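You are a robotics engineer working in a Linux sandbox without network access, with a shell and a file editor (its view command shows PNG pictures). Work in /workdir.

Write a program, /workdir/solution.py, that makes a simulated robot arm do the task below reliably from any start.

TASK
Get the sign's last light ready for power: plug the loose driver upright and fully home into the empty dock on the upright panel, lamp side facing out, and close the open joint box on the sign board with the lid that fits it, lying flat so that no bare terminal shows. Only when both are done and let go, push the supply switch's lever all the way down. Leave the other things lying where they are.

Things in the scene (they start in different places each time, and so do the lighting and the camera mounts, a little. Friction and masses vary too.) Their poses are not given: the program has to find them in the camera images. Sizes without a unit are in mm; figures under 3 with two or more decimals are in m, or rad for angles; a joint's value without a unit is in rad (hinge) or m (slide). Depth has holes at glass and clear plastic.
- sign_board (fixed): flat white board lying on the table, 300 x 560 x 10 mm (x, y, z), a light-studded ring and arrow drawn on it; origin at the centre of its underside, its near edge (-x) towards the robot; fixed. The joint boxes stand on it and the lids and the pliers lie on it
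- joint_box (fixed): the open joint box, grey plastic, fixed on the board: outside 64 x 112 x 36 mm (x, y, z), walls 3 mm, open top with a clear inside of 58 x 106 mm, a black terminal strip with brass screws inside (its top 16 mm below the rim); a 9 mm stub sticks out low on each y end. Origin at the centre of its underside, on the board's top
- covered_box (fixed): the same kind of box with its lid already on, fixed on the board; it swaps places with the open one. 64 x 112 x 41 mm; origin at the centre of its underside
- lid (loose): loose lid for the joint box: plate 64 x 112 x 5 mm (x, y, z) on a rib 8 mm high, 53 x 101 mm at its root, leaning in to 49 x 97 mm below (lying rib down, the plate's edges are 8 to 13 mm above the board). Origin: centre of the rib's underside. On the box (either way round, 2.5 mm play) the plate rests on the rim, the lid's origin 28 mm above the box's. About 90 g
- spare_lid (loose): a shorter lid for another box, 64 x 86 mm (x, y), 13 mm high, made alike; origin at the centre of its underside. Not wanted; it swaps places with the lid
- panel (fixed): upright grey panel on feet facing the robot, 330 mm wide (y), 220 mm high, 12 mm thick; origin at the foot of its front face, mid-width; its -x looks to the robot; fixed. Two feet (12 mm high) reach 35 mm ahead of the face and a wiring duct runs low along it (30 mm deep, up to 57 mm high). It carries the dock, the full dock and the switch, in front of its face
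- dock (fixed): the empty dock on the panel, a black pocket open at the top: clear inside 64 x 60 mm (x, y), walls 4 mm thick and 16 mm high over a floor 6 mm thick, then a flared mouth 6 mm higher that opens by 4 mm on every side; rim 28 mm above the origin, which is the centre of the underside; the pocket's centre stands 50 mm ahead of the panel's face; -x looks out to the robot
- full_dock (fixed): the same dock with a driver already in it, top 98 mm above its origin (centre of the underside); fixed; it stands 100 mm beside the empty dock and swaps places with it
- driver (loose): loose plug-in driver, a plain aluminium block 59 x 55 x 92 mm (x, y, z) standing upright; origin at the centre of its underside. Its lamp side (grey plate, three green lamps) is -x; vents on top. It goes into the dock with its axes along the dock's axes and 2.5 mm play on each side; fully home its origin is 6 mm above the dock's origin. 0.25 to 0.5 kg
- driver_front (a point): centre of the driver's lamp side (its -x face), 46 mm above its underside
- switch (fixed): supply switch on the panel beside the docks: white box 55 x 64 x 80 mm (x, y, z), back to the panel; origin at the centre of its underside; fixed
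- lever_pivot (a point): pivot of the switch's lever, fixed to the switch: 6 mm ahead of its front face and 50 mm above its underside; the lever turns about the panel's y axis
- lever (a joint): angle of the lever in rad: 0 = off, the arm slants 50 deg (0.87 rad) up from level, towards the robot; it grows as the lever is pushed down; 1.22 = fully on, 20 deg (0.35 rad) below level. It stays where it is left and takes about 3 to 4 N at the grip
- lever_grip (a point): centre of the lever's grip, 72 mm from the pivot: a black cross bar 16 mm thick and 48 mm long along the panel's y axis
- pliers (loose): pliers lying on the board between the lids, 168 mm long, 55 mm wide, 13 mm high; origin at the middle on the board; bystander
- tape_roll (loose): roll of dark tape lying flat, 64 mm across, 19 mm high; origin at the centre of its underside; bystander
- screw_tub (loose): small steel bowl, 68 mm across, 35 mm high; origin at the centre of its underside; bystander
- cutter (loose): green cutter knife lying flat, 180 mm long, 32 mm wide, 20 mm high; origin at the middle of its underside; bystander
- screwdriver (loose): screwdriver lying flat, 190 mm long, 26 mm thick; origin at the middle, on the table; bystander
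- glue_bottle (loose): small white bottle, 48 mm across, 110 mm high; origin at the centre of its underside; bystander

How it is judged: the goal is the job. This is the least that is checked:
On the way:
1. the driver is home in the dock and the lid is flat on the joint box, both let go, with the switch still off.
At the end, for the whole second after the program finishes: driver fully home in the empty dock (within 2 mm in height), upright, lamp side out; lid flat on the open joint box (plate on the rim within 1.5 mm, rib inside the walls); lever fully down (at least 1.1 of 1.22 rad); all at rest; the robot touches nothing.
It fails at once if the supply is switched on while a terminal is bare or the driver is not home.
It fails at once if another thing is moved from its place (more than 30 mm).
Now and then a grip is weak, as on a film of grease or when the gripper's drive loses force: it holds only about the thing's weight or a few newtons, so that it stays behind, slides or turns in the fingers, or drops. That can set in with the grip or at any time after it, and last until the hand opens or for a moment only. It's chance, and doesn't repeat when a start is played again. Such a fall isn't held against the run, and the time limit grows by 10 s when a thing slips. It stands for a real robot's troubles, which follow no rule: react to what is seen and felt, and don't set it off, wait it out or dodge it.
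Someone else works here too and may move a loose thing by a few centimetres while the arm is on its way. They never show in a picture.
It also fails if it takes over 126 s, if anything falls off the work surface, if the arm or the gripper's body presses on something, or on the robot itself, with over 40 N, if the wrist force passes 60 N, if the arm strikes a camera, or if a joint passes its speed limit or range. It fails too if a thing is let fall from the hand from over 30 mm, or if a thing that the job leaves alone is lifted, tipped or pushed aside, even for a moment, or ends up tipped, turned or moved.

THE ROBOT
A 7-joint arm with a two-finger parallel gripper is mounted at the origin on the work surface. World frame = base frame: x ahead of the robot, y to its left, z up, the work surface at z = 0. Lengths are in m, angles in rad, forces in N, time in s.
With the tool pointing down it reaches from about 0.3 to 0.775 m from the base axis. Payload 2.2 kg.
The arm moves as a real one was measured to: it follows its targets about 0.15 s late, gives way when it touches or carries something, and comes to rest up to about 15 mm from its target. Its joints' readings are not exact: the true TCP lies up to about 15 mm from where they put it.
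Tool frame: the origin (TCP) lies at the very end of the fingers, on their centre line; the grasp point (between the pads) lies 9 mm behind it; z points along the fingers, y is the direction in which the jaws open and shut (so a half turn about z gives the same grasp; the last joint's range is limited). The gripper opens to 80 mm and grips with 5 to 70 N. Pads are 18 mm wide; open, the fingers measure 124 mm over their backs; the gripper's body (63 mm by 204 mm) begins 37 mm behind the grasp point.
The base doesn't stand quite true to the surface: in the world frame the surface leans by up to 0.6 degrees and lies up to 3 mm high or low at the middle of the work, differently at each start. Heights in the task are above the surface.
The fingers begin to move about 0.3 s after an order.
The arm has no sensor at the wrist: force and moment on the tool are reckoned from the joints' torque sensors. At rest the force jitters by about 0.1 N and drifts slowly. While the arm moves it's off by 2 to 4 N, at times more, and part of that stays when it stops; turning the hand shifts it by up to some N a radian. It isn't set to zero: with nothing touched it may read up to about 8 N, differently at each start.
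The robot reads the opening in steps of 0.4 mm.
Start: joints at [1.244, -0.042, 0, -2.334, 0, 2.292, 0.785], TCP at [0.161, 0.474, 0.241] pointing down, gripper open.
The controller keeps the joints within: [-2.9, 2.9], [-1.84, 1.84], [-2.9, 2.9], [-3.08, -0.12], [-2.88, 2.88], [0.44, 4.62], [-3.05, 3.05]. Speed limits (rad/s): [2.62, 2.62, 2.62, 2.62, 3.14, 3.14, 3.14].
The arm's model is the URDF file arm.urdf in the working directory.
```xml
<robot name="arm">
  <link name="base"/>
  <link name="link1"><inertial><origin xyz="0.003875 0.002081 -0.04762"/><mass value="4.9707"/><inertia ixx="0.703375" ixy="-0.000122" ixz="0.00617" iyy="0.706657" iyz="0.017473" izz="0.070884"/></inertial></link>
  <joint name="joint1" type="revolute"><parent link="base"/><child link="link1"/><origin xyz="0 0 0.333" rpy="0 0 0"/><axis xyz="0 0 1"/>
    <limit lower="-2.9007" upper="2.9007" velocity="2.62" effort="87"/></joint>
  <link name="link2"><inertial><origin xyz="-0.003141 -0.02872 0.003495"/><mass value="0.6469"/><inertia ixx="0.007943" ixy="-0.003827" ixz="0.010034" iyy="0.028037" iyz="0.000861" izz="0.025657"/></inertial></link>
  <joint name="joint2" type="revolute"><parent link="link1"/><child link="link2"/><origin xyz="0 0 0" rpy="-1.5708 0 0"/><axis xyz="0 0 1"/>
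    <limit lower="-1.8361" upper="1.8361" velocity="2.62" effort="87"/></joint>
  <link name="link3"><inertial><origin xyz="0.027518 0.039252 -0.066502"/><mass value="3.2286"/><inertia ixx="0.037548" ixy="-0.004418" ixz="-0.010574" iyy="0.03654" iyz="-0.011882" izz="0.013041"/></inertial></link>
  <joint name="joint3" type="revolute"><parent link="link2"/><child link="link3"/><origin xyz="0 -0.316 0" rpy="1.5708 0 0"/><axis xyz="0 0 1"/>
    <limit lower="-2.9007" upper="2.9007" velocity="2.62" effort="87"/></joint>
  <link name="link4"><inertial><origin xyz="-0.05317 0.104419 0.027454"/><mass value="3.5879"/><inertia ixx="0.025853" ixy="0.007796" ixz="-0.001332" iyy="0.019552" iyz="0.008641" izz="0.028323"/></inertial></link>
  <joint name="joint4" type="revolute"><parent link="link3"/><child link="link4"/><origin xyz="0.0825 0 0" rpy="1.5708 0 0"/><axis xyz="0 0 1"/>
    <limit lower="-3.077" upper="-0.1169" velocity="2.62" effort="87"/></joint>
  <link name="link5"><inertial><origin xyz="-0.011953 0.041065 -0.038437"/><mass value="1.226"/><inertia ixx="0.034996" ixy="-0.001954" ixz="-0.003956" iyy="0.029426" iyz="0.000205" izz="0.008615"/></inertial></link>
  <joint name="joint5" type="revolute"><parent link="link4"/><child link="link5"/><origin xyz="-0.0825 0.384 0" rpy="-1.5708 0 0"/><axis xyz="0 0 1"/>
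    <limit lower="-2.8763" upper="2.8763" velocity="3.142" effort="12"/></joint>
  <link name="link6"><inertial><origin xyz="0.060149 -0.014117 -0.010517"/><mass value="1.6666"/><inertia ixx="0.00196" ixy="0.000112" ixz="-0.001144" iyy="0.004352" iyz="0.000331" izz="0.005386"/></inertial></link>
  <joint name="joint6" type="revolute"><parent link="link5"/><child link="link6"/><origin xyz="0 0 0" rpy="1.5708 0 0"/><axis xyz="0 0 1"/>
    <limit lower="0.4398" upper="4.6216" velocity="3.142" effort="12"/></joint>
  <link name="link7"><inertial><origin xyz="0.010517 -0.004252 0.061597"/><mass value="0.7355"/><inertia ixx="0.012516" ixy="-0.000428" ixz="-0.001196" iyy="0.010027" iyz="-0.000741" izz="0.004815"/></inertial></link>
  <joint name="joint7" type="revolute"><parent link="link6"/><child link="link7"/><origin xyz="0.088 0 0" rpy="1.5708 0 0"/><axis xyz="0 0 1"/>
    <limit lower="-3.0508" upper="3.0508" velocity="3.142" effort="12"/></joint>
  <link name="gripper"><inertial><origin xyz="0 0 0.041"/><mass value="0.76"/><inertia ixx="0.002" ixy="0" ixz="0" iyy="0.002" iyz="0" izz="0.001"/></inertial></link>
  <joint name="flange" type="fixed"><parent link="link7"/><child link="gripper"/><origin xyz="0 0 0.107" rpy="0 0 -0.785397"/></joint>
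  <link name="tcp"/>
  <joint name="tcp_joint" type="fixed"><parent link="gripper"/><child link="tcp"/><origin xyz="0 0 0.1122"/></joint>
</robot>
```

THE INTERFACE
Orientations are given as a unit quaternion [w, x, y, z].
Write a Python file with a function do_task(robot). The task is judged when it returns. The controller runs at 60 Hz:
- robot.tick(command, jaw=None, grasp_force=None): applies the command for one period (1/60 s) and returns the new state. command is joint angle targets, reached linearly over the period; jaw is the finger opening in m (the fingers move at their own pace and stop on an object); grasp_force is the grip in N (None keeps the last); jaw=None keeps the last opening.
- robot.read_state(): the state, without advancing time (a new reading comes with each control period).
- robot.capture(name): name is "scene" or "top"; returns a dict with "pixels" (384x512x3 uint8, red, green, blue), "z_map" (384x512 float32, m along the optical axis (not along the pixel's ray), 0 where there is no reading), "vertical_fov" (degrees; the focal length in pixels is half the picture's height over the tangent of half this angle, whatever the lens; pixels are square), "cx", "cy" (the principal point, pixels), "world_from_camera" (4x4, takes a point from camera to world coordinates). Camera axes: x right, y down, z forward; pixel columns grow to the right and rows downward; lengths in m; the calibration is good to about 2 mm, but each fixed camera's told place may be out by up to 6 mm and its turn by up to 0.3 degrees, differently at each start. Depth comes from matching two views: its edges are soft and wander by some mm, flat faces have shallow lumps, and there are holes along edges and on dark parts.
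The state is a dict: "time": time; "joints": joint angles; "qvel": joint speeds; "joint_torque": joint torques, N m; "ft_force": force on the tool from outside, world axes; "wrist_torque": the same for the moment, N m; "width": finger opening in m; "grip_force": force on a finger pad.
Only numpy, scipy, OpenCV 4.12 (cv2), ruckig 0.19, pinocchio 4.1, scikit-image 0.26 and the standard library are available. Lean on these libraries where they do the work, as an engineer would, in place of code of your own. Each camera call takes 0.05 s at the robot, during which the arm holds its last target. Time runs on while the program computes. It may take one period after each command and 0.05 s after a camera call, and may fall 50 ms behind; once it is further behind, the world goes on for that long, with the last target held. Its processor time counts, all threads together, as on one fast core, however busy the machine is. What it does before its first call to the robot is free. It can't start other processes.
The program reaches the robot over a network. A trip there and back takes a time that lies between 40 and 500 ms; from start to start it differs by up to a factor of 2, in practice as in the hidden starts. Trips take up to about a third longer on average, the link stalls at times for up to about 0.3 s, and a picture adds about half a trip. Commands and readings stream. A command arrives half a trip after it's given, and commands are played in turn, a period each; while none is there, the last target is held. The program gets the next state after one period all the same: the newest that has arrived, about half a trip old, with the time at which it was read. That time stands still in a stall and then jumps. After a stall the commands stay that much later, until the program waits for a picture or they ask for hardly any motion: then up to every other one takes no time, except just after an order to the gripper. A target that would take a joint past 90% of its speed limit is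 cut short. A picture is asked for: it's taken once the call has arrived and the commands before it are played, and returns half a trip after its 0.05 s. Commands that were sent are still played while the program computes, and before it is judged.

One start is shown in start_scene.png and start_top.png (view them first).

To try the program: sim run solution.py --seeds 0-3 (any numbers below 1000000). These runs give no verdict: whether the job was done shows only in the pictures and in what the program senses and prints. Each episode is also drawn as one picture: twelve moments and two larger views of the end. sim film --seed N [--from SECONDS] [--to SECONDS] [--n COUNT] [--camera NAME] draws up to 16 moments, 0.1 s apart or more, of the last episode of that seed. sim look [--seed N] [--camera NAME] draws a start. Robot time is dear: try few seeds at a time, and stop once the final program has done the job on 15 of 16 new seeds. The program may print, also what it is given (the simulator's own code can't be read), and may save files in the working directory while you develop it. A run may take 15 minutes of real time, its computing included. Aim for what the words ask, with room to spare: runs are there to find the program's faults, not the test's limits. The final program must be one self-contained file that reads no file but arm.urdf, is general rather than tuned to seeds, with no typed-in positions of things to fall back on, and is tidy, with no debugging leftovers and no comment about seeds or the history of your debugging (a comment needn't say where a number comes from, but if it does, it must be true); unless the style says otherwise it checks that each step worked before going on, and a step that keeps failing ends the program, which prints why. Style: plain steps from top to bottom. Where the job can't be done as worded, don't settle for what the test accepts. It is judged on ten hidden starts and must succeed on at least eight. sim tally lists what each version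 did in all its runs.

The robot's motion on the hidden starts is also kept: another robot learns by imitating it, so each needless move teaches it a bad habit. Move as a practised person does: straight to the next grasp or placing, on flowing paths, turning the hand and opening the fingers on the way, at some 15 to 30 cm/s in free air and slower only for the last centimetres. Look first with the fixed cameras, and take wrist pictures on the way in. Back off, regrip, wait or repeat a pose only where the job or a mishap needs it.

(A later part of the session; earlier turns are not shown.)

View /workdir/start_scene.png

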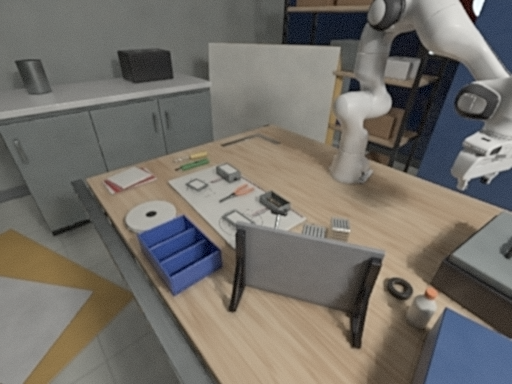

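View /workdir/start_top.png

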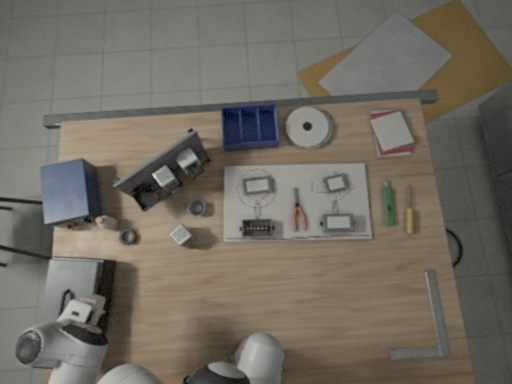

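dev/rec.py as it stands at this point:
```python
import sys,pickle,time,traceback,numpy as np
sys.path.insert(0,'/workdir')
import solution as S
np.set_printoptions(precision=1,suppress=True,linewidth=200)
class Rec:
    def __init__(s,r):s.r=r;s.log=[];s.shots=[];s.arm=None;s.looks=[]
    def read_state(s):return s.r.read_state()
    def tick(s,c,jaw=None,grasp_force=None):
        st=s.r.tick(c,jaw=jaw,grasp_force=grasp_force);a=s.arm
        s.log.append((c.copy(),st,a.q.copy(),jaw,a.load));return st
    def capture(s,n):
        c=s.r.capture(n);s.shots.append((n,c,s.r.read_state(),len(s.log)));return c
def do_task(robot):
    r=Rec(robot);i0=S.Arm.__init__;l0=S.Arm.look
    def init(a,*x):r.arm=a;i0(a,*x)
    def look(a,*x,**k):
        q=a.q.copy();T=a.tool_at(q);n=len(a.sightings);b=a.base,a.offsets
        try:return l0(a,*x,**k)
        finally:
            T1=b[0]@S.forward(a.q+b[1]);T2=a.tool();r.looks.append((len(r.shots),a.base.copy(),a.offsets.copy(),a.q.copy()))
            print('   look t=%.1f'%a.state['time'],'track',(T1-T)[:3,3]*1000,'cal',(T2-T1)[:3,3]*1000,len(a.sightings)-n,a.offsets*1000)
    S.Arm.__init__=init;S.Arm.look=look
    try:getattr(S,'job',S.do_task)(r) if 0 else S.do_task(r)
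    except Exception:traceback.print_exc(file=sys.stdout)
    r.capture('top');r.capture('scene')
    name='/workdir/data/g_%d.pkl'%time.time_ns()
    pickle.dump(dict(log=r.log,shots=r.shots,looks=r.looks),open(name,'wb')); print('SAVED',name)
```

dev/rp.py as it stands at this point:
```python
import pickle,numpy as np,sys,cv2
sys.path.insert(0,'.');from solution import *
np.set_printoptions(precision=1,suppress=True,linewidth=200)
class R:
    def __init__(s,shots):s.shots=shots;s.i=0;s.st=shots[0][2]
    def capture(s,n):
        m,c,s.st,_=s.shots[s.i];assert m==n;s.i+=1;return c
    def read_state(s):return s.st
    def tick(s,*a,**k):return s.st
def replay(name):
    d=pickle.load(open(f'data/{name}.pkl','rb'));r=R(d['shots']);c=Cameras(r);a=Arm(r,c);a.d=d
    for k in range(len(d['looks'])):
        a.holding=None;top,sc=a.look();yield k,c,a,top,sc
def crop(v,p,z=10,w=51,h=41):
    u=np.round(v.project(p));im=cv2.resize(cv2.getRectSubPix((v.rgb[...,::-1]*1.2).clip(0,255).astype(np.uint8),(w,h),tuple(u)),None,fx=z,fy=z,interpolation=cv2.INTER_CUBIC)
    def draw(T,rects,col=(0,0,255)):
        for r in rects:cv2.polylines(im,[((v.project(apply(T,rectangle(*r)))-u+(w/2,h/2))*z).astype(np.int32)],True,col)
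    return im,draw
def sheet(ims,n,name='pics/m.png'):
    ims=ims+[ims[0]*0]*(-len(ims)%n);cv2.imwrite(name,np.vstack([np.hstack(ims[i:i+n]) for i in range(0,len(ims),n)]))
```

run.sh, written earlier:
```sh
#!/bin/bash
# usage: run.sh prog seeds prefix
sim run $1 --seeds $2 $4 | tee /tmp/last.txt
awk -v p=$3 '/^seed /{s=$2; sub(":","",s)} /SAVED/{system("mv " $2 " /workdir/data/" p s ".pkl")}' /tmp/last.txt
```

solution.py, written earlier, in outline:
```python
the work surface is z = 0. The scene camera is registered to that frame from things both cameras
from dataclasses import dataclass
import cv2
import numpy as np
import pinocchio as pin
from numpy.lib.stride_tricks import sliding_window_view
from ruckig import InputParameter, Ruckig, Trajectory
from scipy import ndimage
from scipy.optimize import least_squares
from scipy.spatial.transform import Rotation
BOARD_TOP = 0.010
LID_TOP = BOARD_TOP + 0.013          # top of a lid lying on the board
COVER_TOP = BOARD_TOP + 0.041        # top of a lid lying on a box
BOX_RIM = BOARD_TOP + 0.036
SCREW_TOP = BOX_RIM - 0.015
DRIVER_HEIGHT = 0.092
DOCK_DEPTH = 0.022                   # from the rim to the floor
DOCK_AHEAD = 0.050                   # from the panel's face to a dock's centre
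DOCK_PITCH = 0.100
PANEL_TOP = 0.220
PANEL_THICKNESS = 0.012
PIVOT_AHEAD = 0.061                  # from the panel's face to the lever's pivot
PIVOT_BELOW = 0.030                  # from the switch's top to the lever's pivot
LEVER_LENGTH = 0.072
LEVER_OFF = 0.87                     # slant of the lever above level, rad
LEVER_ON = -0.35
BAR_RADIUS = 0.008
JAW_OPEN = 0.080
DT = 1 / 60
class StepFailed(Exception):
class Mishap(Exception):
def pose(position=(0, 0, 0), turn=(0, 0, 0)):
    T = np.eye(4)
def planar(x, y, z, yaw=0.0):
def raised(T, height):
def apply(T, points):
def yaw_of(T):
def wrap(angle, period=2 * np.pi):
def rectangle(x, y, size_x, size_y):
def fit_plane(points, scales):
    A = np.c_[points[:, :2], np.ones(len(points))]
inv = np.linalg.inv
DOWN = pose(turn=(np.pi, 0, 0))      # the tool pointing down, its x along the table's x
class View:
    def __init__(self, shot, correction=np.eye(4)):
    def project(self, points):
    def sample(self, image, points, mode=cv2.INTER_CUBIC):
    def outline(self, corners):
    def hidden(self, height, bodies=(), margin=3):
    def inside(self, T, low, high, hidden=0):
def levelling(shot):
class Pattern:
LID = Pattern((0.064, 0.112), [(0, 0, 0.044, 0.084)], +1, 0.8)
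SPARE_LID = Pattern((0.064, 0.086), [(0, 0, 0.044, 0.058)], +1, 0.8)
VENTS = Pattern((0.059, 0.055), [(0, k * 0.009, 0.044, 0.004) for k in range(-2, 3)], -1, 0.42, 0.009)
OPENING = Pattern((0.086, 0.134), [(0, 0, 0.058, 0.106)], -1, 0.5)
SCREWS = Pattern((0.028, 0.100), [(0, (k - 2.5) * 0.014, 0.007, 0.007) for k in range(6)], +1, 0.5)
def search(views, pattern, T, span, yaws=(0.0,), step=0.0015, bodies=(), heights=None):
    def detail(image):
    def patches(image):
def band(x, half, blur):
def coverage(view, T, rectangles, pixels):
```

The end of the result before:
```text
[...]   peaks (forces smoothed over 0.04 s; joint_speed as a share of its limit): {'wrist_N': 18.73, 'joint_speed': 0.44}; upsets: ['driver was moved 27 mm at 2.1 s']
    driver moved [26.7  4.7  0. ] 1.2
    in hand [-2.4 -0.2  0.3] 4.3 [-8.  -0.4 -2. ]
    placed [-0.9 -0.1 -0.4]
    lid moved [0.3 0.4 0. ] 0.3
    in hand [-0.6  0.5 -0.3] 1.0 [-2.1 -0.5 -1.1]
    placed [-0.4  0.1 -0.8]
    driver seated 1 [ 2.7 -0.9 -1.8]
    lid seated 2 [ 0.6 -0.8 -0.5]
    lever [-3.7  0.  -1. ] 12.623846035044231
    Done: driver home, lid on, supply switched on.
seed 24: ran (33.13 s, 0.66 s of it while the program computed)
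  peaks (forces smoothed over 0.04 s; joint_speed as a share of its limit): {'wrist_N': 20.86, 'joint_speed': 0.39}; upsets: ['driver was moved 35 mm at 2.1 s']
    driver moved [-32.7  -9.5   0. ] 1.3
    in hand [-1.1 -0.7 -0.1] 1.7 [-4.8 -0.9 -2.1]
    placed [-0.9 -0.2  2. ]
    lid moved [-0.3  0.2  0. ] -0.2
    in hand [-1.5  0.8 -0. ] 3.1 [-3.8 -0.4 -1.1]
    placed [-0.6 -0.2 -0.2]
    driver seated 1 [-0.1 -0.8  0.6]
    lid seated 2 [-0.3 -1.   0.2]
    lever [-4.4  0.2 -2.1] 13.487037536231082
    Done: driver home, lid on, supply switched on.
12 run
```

```bash
cd /workdir; cat > dev/fault.py <<'E'
import sys,json;sys.path[:0]=['/workdir','/workdir/dev']
import rec,solution as S,numpy as np
cfg=json.load(open('/workdir/dev/fault.json'))
t0=rec.Rec.tick;st=dict(n=0,done=False)
def tick(s,c,jaw=None,grasp_force=None):
    a=s.arm
    if not st['done'] and a.holding==cfg.get('width'):
        st['n']+=1
        if 'k' not in st: st['k']=int(np.random.default_rng().integers(*cfg['at']));print('FAULT at',st['k'])
    if 'k' in st and st['n']>=st['k'] and not st['done']:
        st['m']=st.get('m',0)+1;jaw=cfg['width']+cfg.get('gap',.002)
        if st['m']>cfg.get('len',25):st['done']=True
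    return t0(s,c,jaw,grasp_force)
if 'width' in cfg:rec.Rec.tick=tick
if 'off' in cfg:
    l0=S.look_in_hand;cnt={}
    def lk(arm,part,held):
        h=l0(arm,part,held);cnt[part.name]=cnt.get(part.name,0)+1
        if cnt[part.name]==1:
            d=np.random.default_rng().choice(4);o=np.array([(1,0),(-1,0),(0,1),(0,-1)][d])*cfg['off'][part.name];print('OFFSET',o*1000);h=h@S.pose((*o,0))
        return h
    S.look_in_hand=lk
do_task=rec.do_task
E
echo '{"width":0.055,"at":[15,75]}' > dev/fault.json; dev/run.sh dev/fault.py 25-28 f | grep -v "look t\|SAVED\|printed\|held"
cat > dev/lamp.py <<'E'
import sys;sys.path[:0]=['/workdir','/workdir/dev']
import rec,solution as S
from solution import *
def job(robot):
    c=Cameras(robot);a=Arm(robot,c);h=pick(a,DRIVER,c.driver,0);T=a.tool();G=T@pose(turn=(0,0,-2.9))
    a.move((raised(T,.02),NEAR));a.move((raised(T@pose(turn=(0,0,-1.5)),.02),FAST),(raised(G,.02),FAST),(raised(G,-.002),SLOW));a.settle();a.open_hand();a.move((raised(G,.1),FAST),(planar(.3,.42,.24,1)@DOWN,FAST))
S.do_task=job
do_task=rec.do_task
E
dev/run.sh dev/lamp.py 0-1 l | grep -v "look t"
cat > dev/t13.py <<'E'
import sys;sys.path.insert(0,'dev');from rp import *
ims=[]
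for n in ['r%d'%i for i in range(13,25)]+['l0','l1']:
    d=pickle.load(open(f'data/{n}.pkl','rb'));c=Cameras(R(d['shots']));top,sc=[View(s[1],c.corrections[s[0]]) for s in d['shots'][-2:]]
    if n[0]=='l':
        for v in (top,sc):ims.append(crop(v,c.driver[:3,3]-(0,0,.04),9)[0])
        continue
    G=lambda a:c.pivot@pose((-.072*np.cos(.87-a),0,.072*np.sin(.87-a)))
    im,dr=crop(sc,G(1.)[:3,3],9);dr(G(1.22),[(0,0,.0001,.048)],(0,255,0));dr(G(1.1),[(0,0,.0001,.048)]);dr(G(.9),[(0,0,.0001,.048)],(255,0,0));ims.append(im)
sheet(ims,4)
E
python dev/t13.py
```

View /workdir/pics/m.png

```text
seed 25: ran (13.84 s, 0.32 s of it while the program computed)
  peaks (forces smoothed over 0.04 s; joint_speed as a share of its limit): {'wrist_N': 7.97, 'joint_speed': 0.44}
    driver moved [ 0.2 -0.1  0. ] 0.8
    FAULT at 65
    Lost the driver: it slipped out of the hand.
    Stopped: the driver is not to be seen standing.
seed 26: ran (14.51 s, 0.47 s of it while the program computed)
  peaks (forces smoothed over 0.04 s; joint_speed as a share of its limit): {'wrist_N': 6.89, 'joint_speed': 0.4}
    driver moved [-2.1  0.1  0. ] -0.3
    FAULT at 38
    Lost the driver: it slipped out of the hand.
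    Stopped: the driver is not to be seen standing.
seed 27: ran (15.55 s, 0.4 s of it while the program computed)
  peaks (forces smoothed over 0.04 s; joint_speed as a share of its limit): {'wrist_N': 4.87, 'joint_speed': 0.39}; upsets: ['driver was moved 32 mm at 2.3 s']
    driver moved [-13.2  28.5   0. ] -0.4
    FAULT at 30
    Lost the driver: it slipped out of the hand.
    Stopped: the driver is not to be seen standing.
seed 28: ran (3.68 s, 0.17 s of it while the program computed)
  peaks (forces smoothed over 0.04 s; joint_speed as a share of its limit): {'wrist_N': 0.05, 'joint_speed': 0.0}
    Stopped: the driver is not to be seen.
seed 25 drawn, picture: /workdir/pics/film_57_25.png
seed 26 drawn, picture: /workdir/pics/film_57_26.png
seed 27 drawn, picture: /workdir/pics/film_57_27.png
4 run
seed 0: ran (16.71 s, 0.18 s of it while the program computed)
  peaks (forces smoothed over 0.04 s; joint_speed as a share of its limit): {'wrist_N': 4.69, 'joint_speed': 0.56}
  printed:
    driver moved [-0.3  0.2  0. ] -0.4
    held [  0.1  -0.3 -26.5] 59.942187666893005
    SAVED /workdir/data/g_1799219395927823108.pkl
seed 1: ran (14.77 s, 0.22 s of it while the program computed)
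  peaks (forces smoothed over 0.04 s; joint_speed as a share of its limit): {'wrist_N': 4.95, 'joint_speed': 0.57}
  printed:
    driver moved [-0.5  0.5  0. ] 1.2
    held [  0.1   0.1 -26.5] 59.94107007980347
    SAVED /workdir/data/g_1799219393264604997.pkl
seed 0 drawn, picture: /workdir/pics/film_59_0.png
seed 1 drawn, picture: /workdir/pics/film_59_1.png
2 run
```

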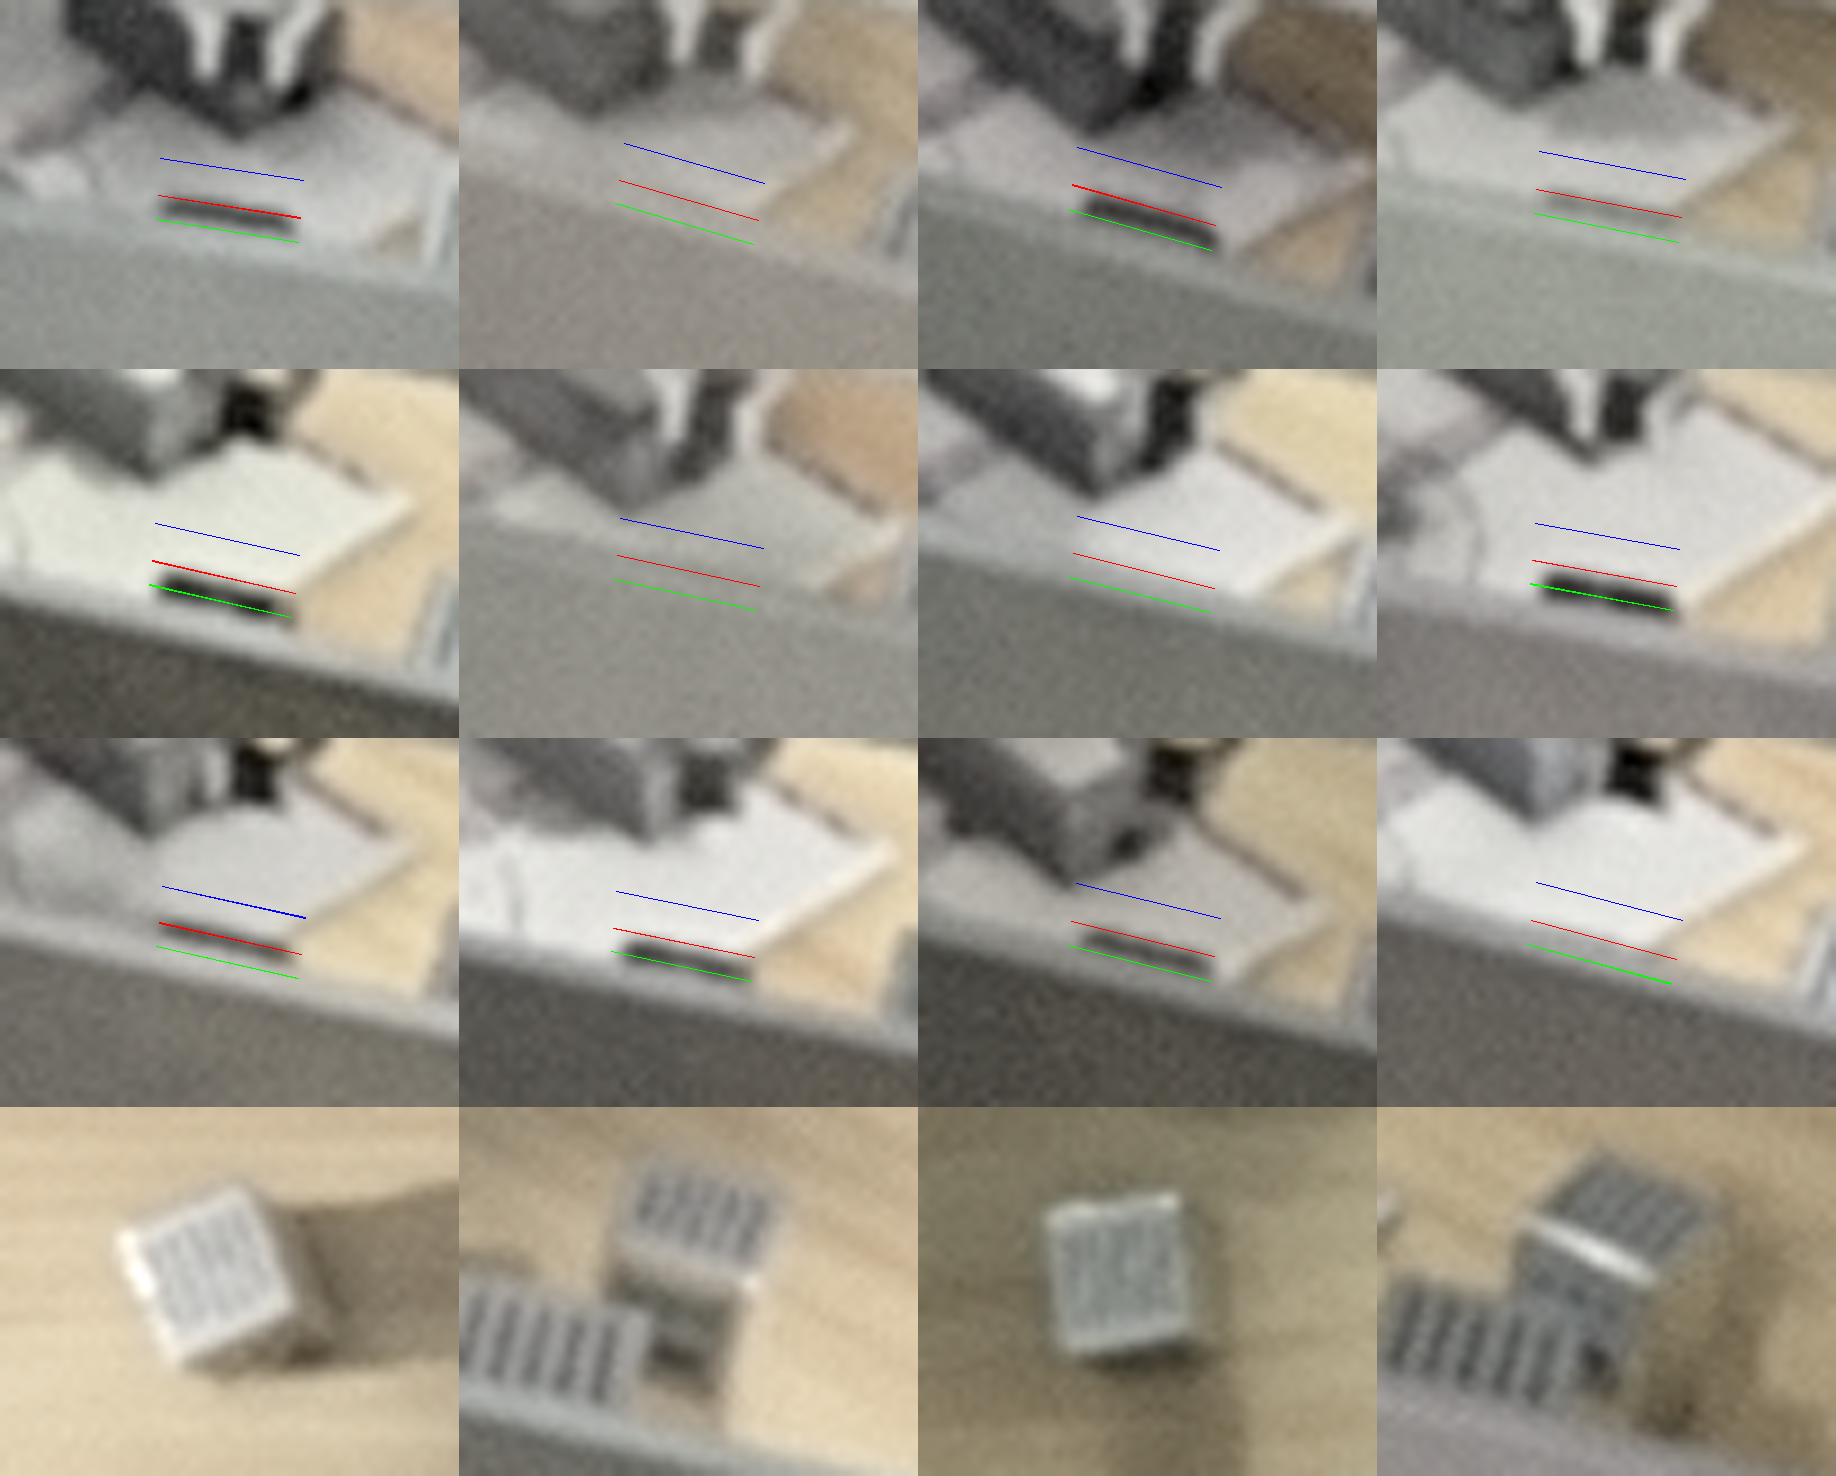

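```bash
cd /workdir; cat > dev/t14.py <<'E'
import sys;sys.path.insert(0,'dev');from rp import *
ims=[]
for n in sys.argv[1:]:
    d=pickle.load(open(f'data/{n}.pkl','rb'));top,sc=[View(s[1],levelling(d['shots'][i][1])) for i,s in enumerate(d['shots'][-2:])]
    ims+=[crop(top,np.array([.52,.27,.05]),5,101,91)[0],crop(sc,np.array([.48,.27,.1]),5,101,91)[0]]
    print(n,[(T[:3,3]*1000,round(a*1000),round(b*1000)) for T,a,b in plateaus(top,.08,.102)],[(T[:3,3]*1000,round(a*1000),round(b*1000)) for T,a,b in plateaus(top,.045,.07)if T[1,3]>.1])
sheet(ims,4)
E
python dev/t14.py f25 f26 f27 f28
```

View /workdir/pics/m.png

```text
f25 [(array([290. , 513.8,  94.7]), 18, 47)] [(array([712.7, 166.5,  57.5]), 28, 45)]
f26 [(array([605.3, 287.6,  95.4]), 61, 65)] [(array([713.8, 170.6,  53.1]), 23, 39), (array([530.1, 294.3,  57.3]), 60, 65)]
f27 [(array([636.8, 264.3,  96.7]), 47, 63), (array([348.4, 500.7,  93.3]), 9, 15)] [(array([735. , 154.9,  58.3]), 23, 28), (array([625.1, 325.3,  58.2]), 26, 27), (array([359.9, 324.7,  52. ]), 54, 84)]
f28 [(array([621.6, 292.2,  97.4]), 65, 74), (array([418.2, 248.3,  91.5]), 48, 55)] [(array([727.9, 178.6,  55.3]), 22, 41)]
```

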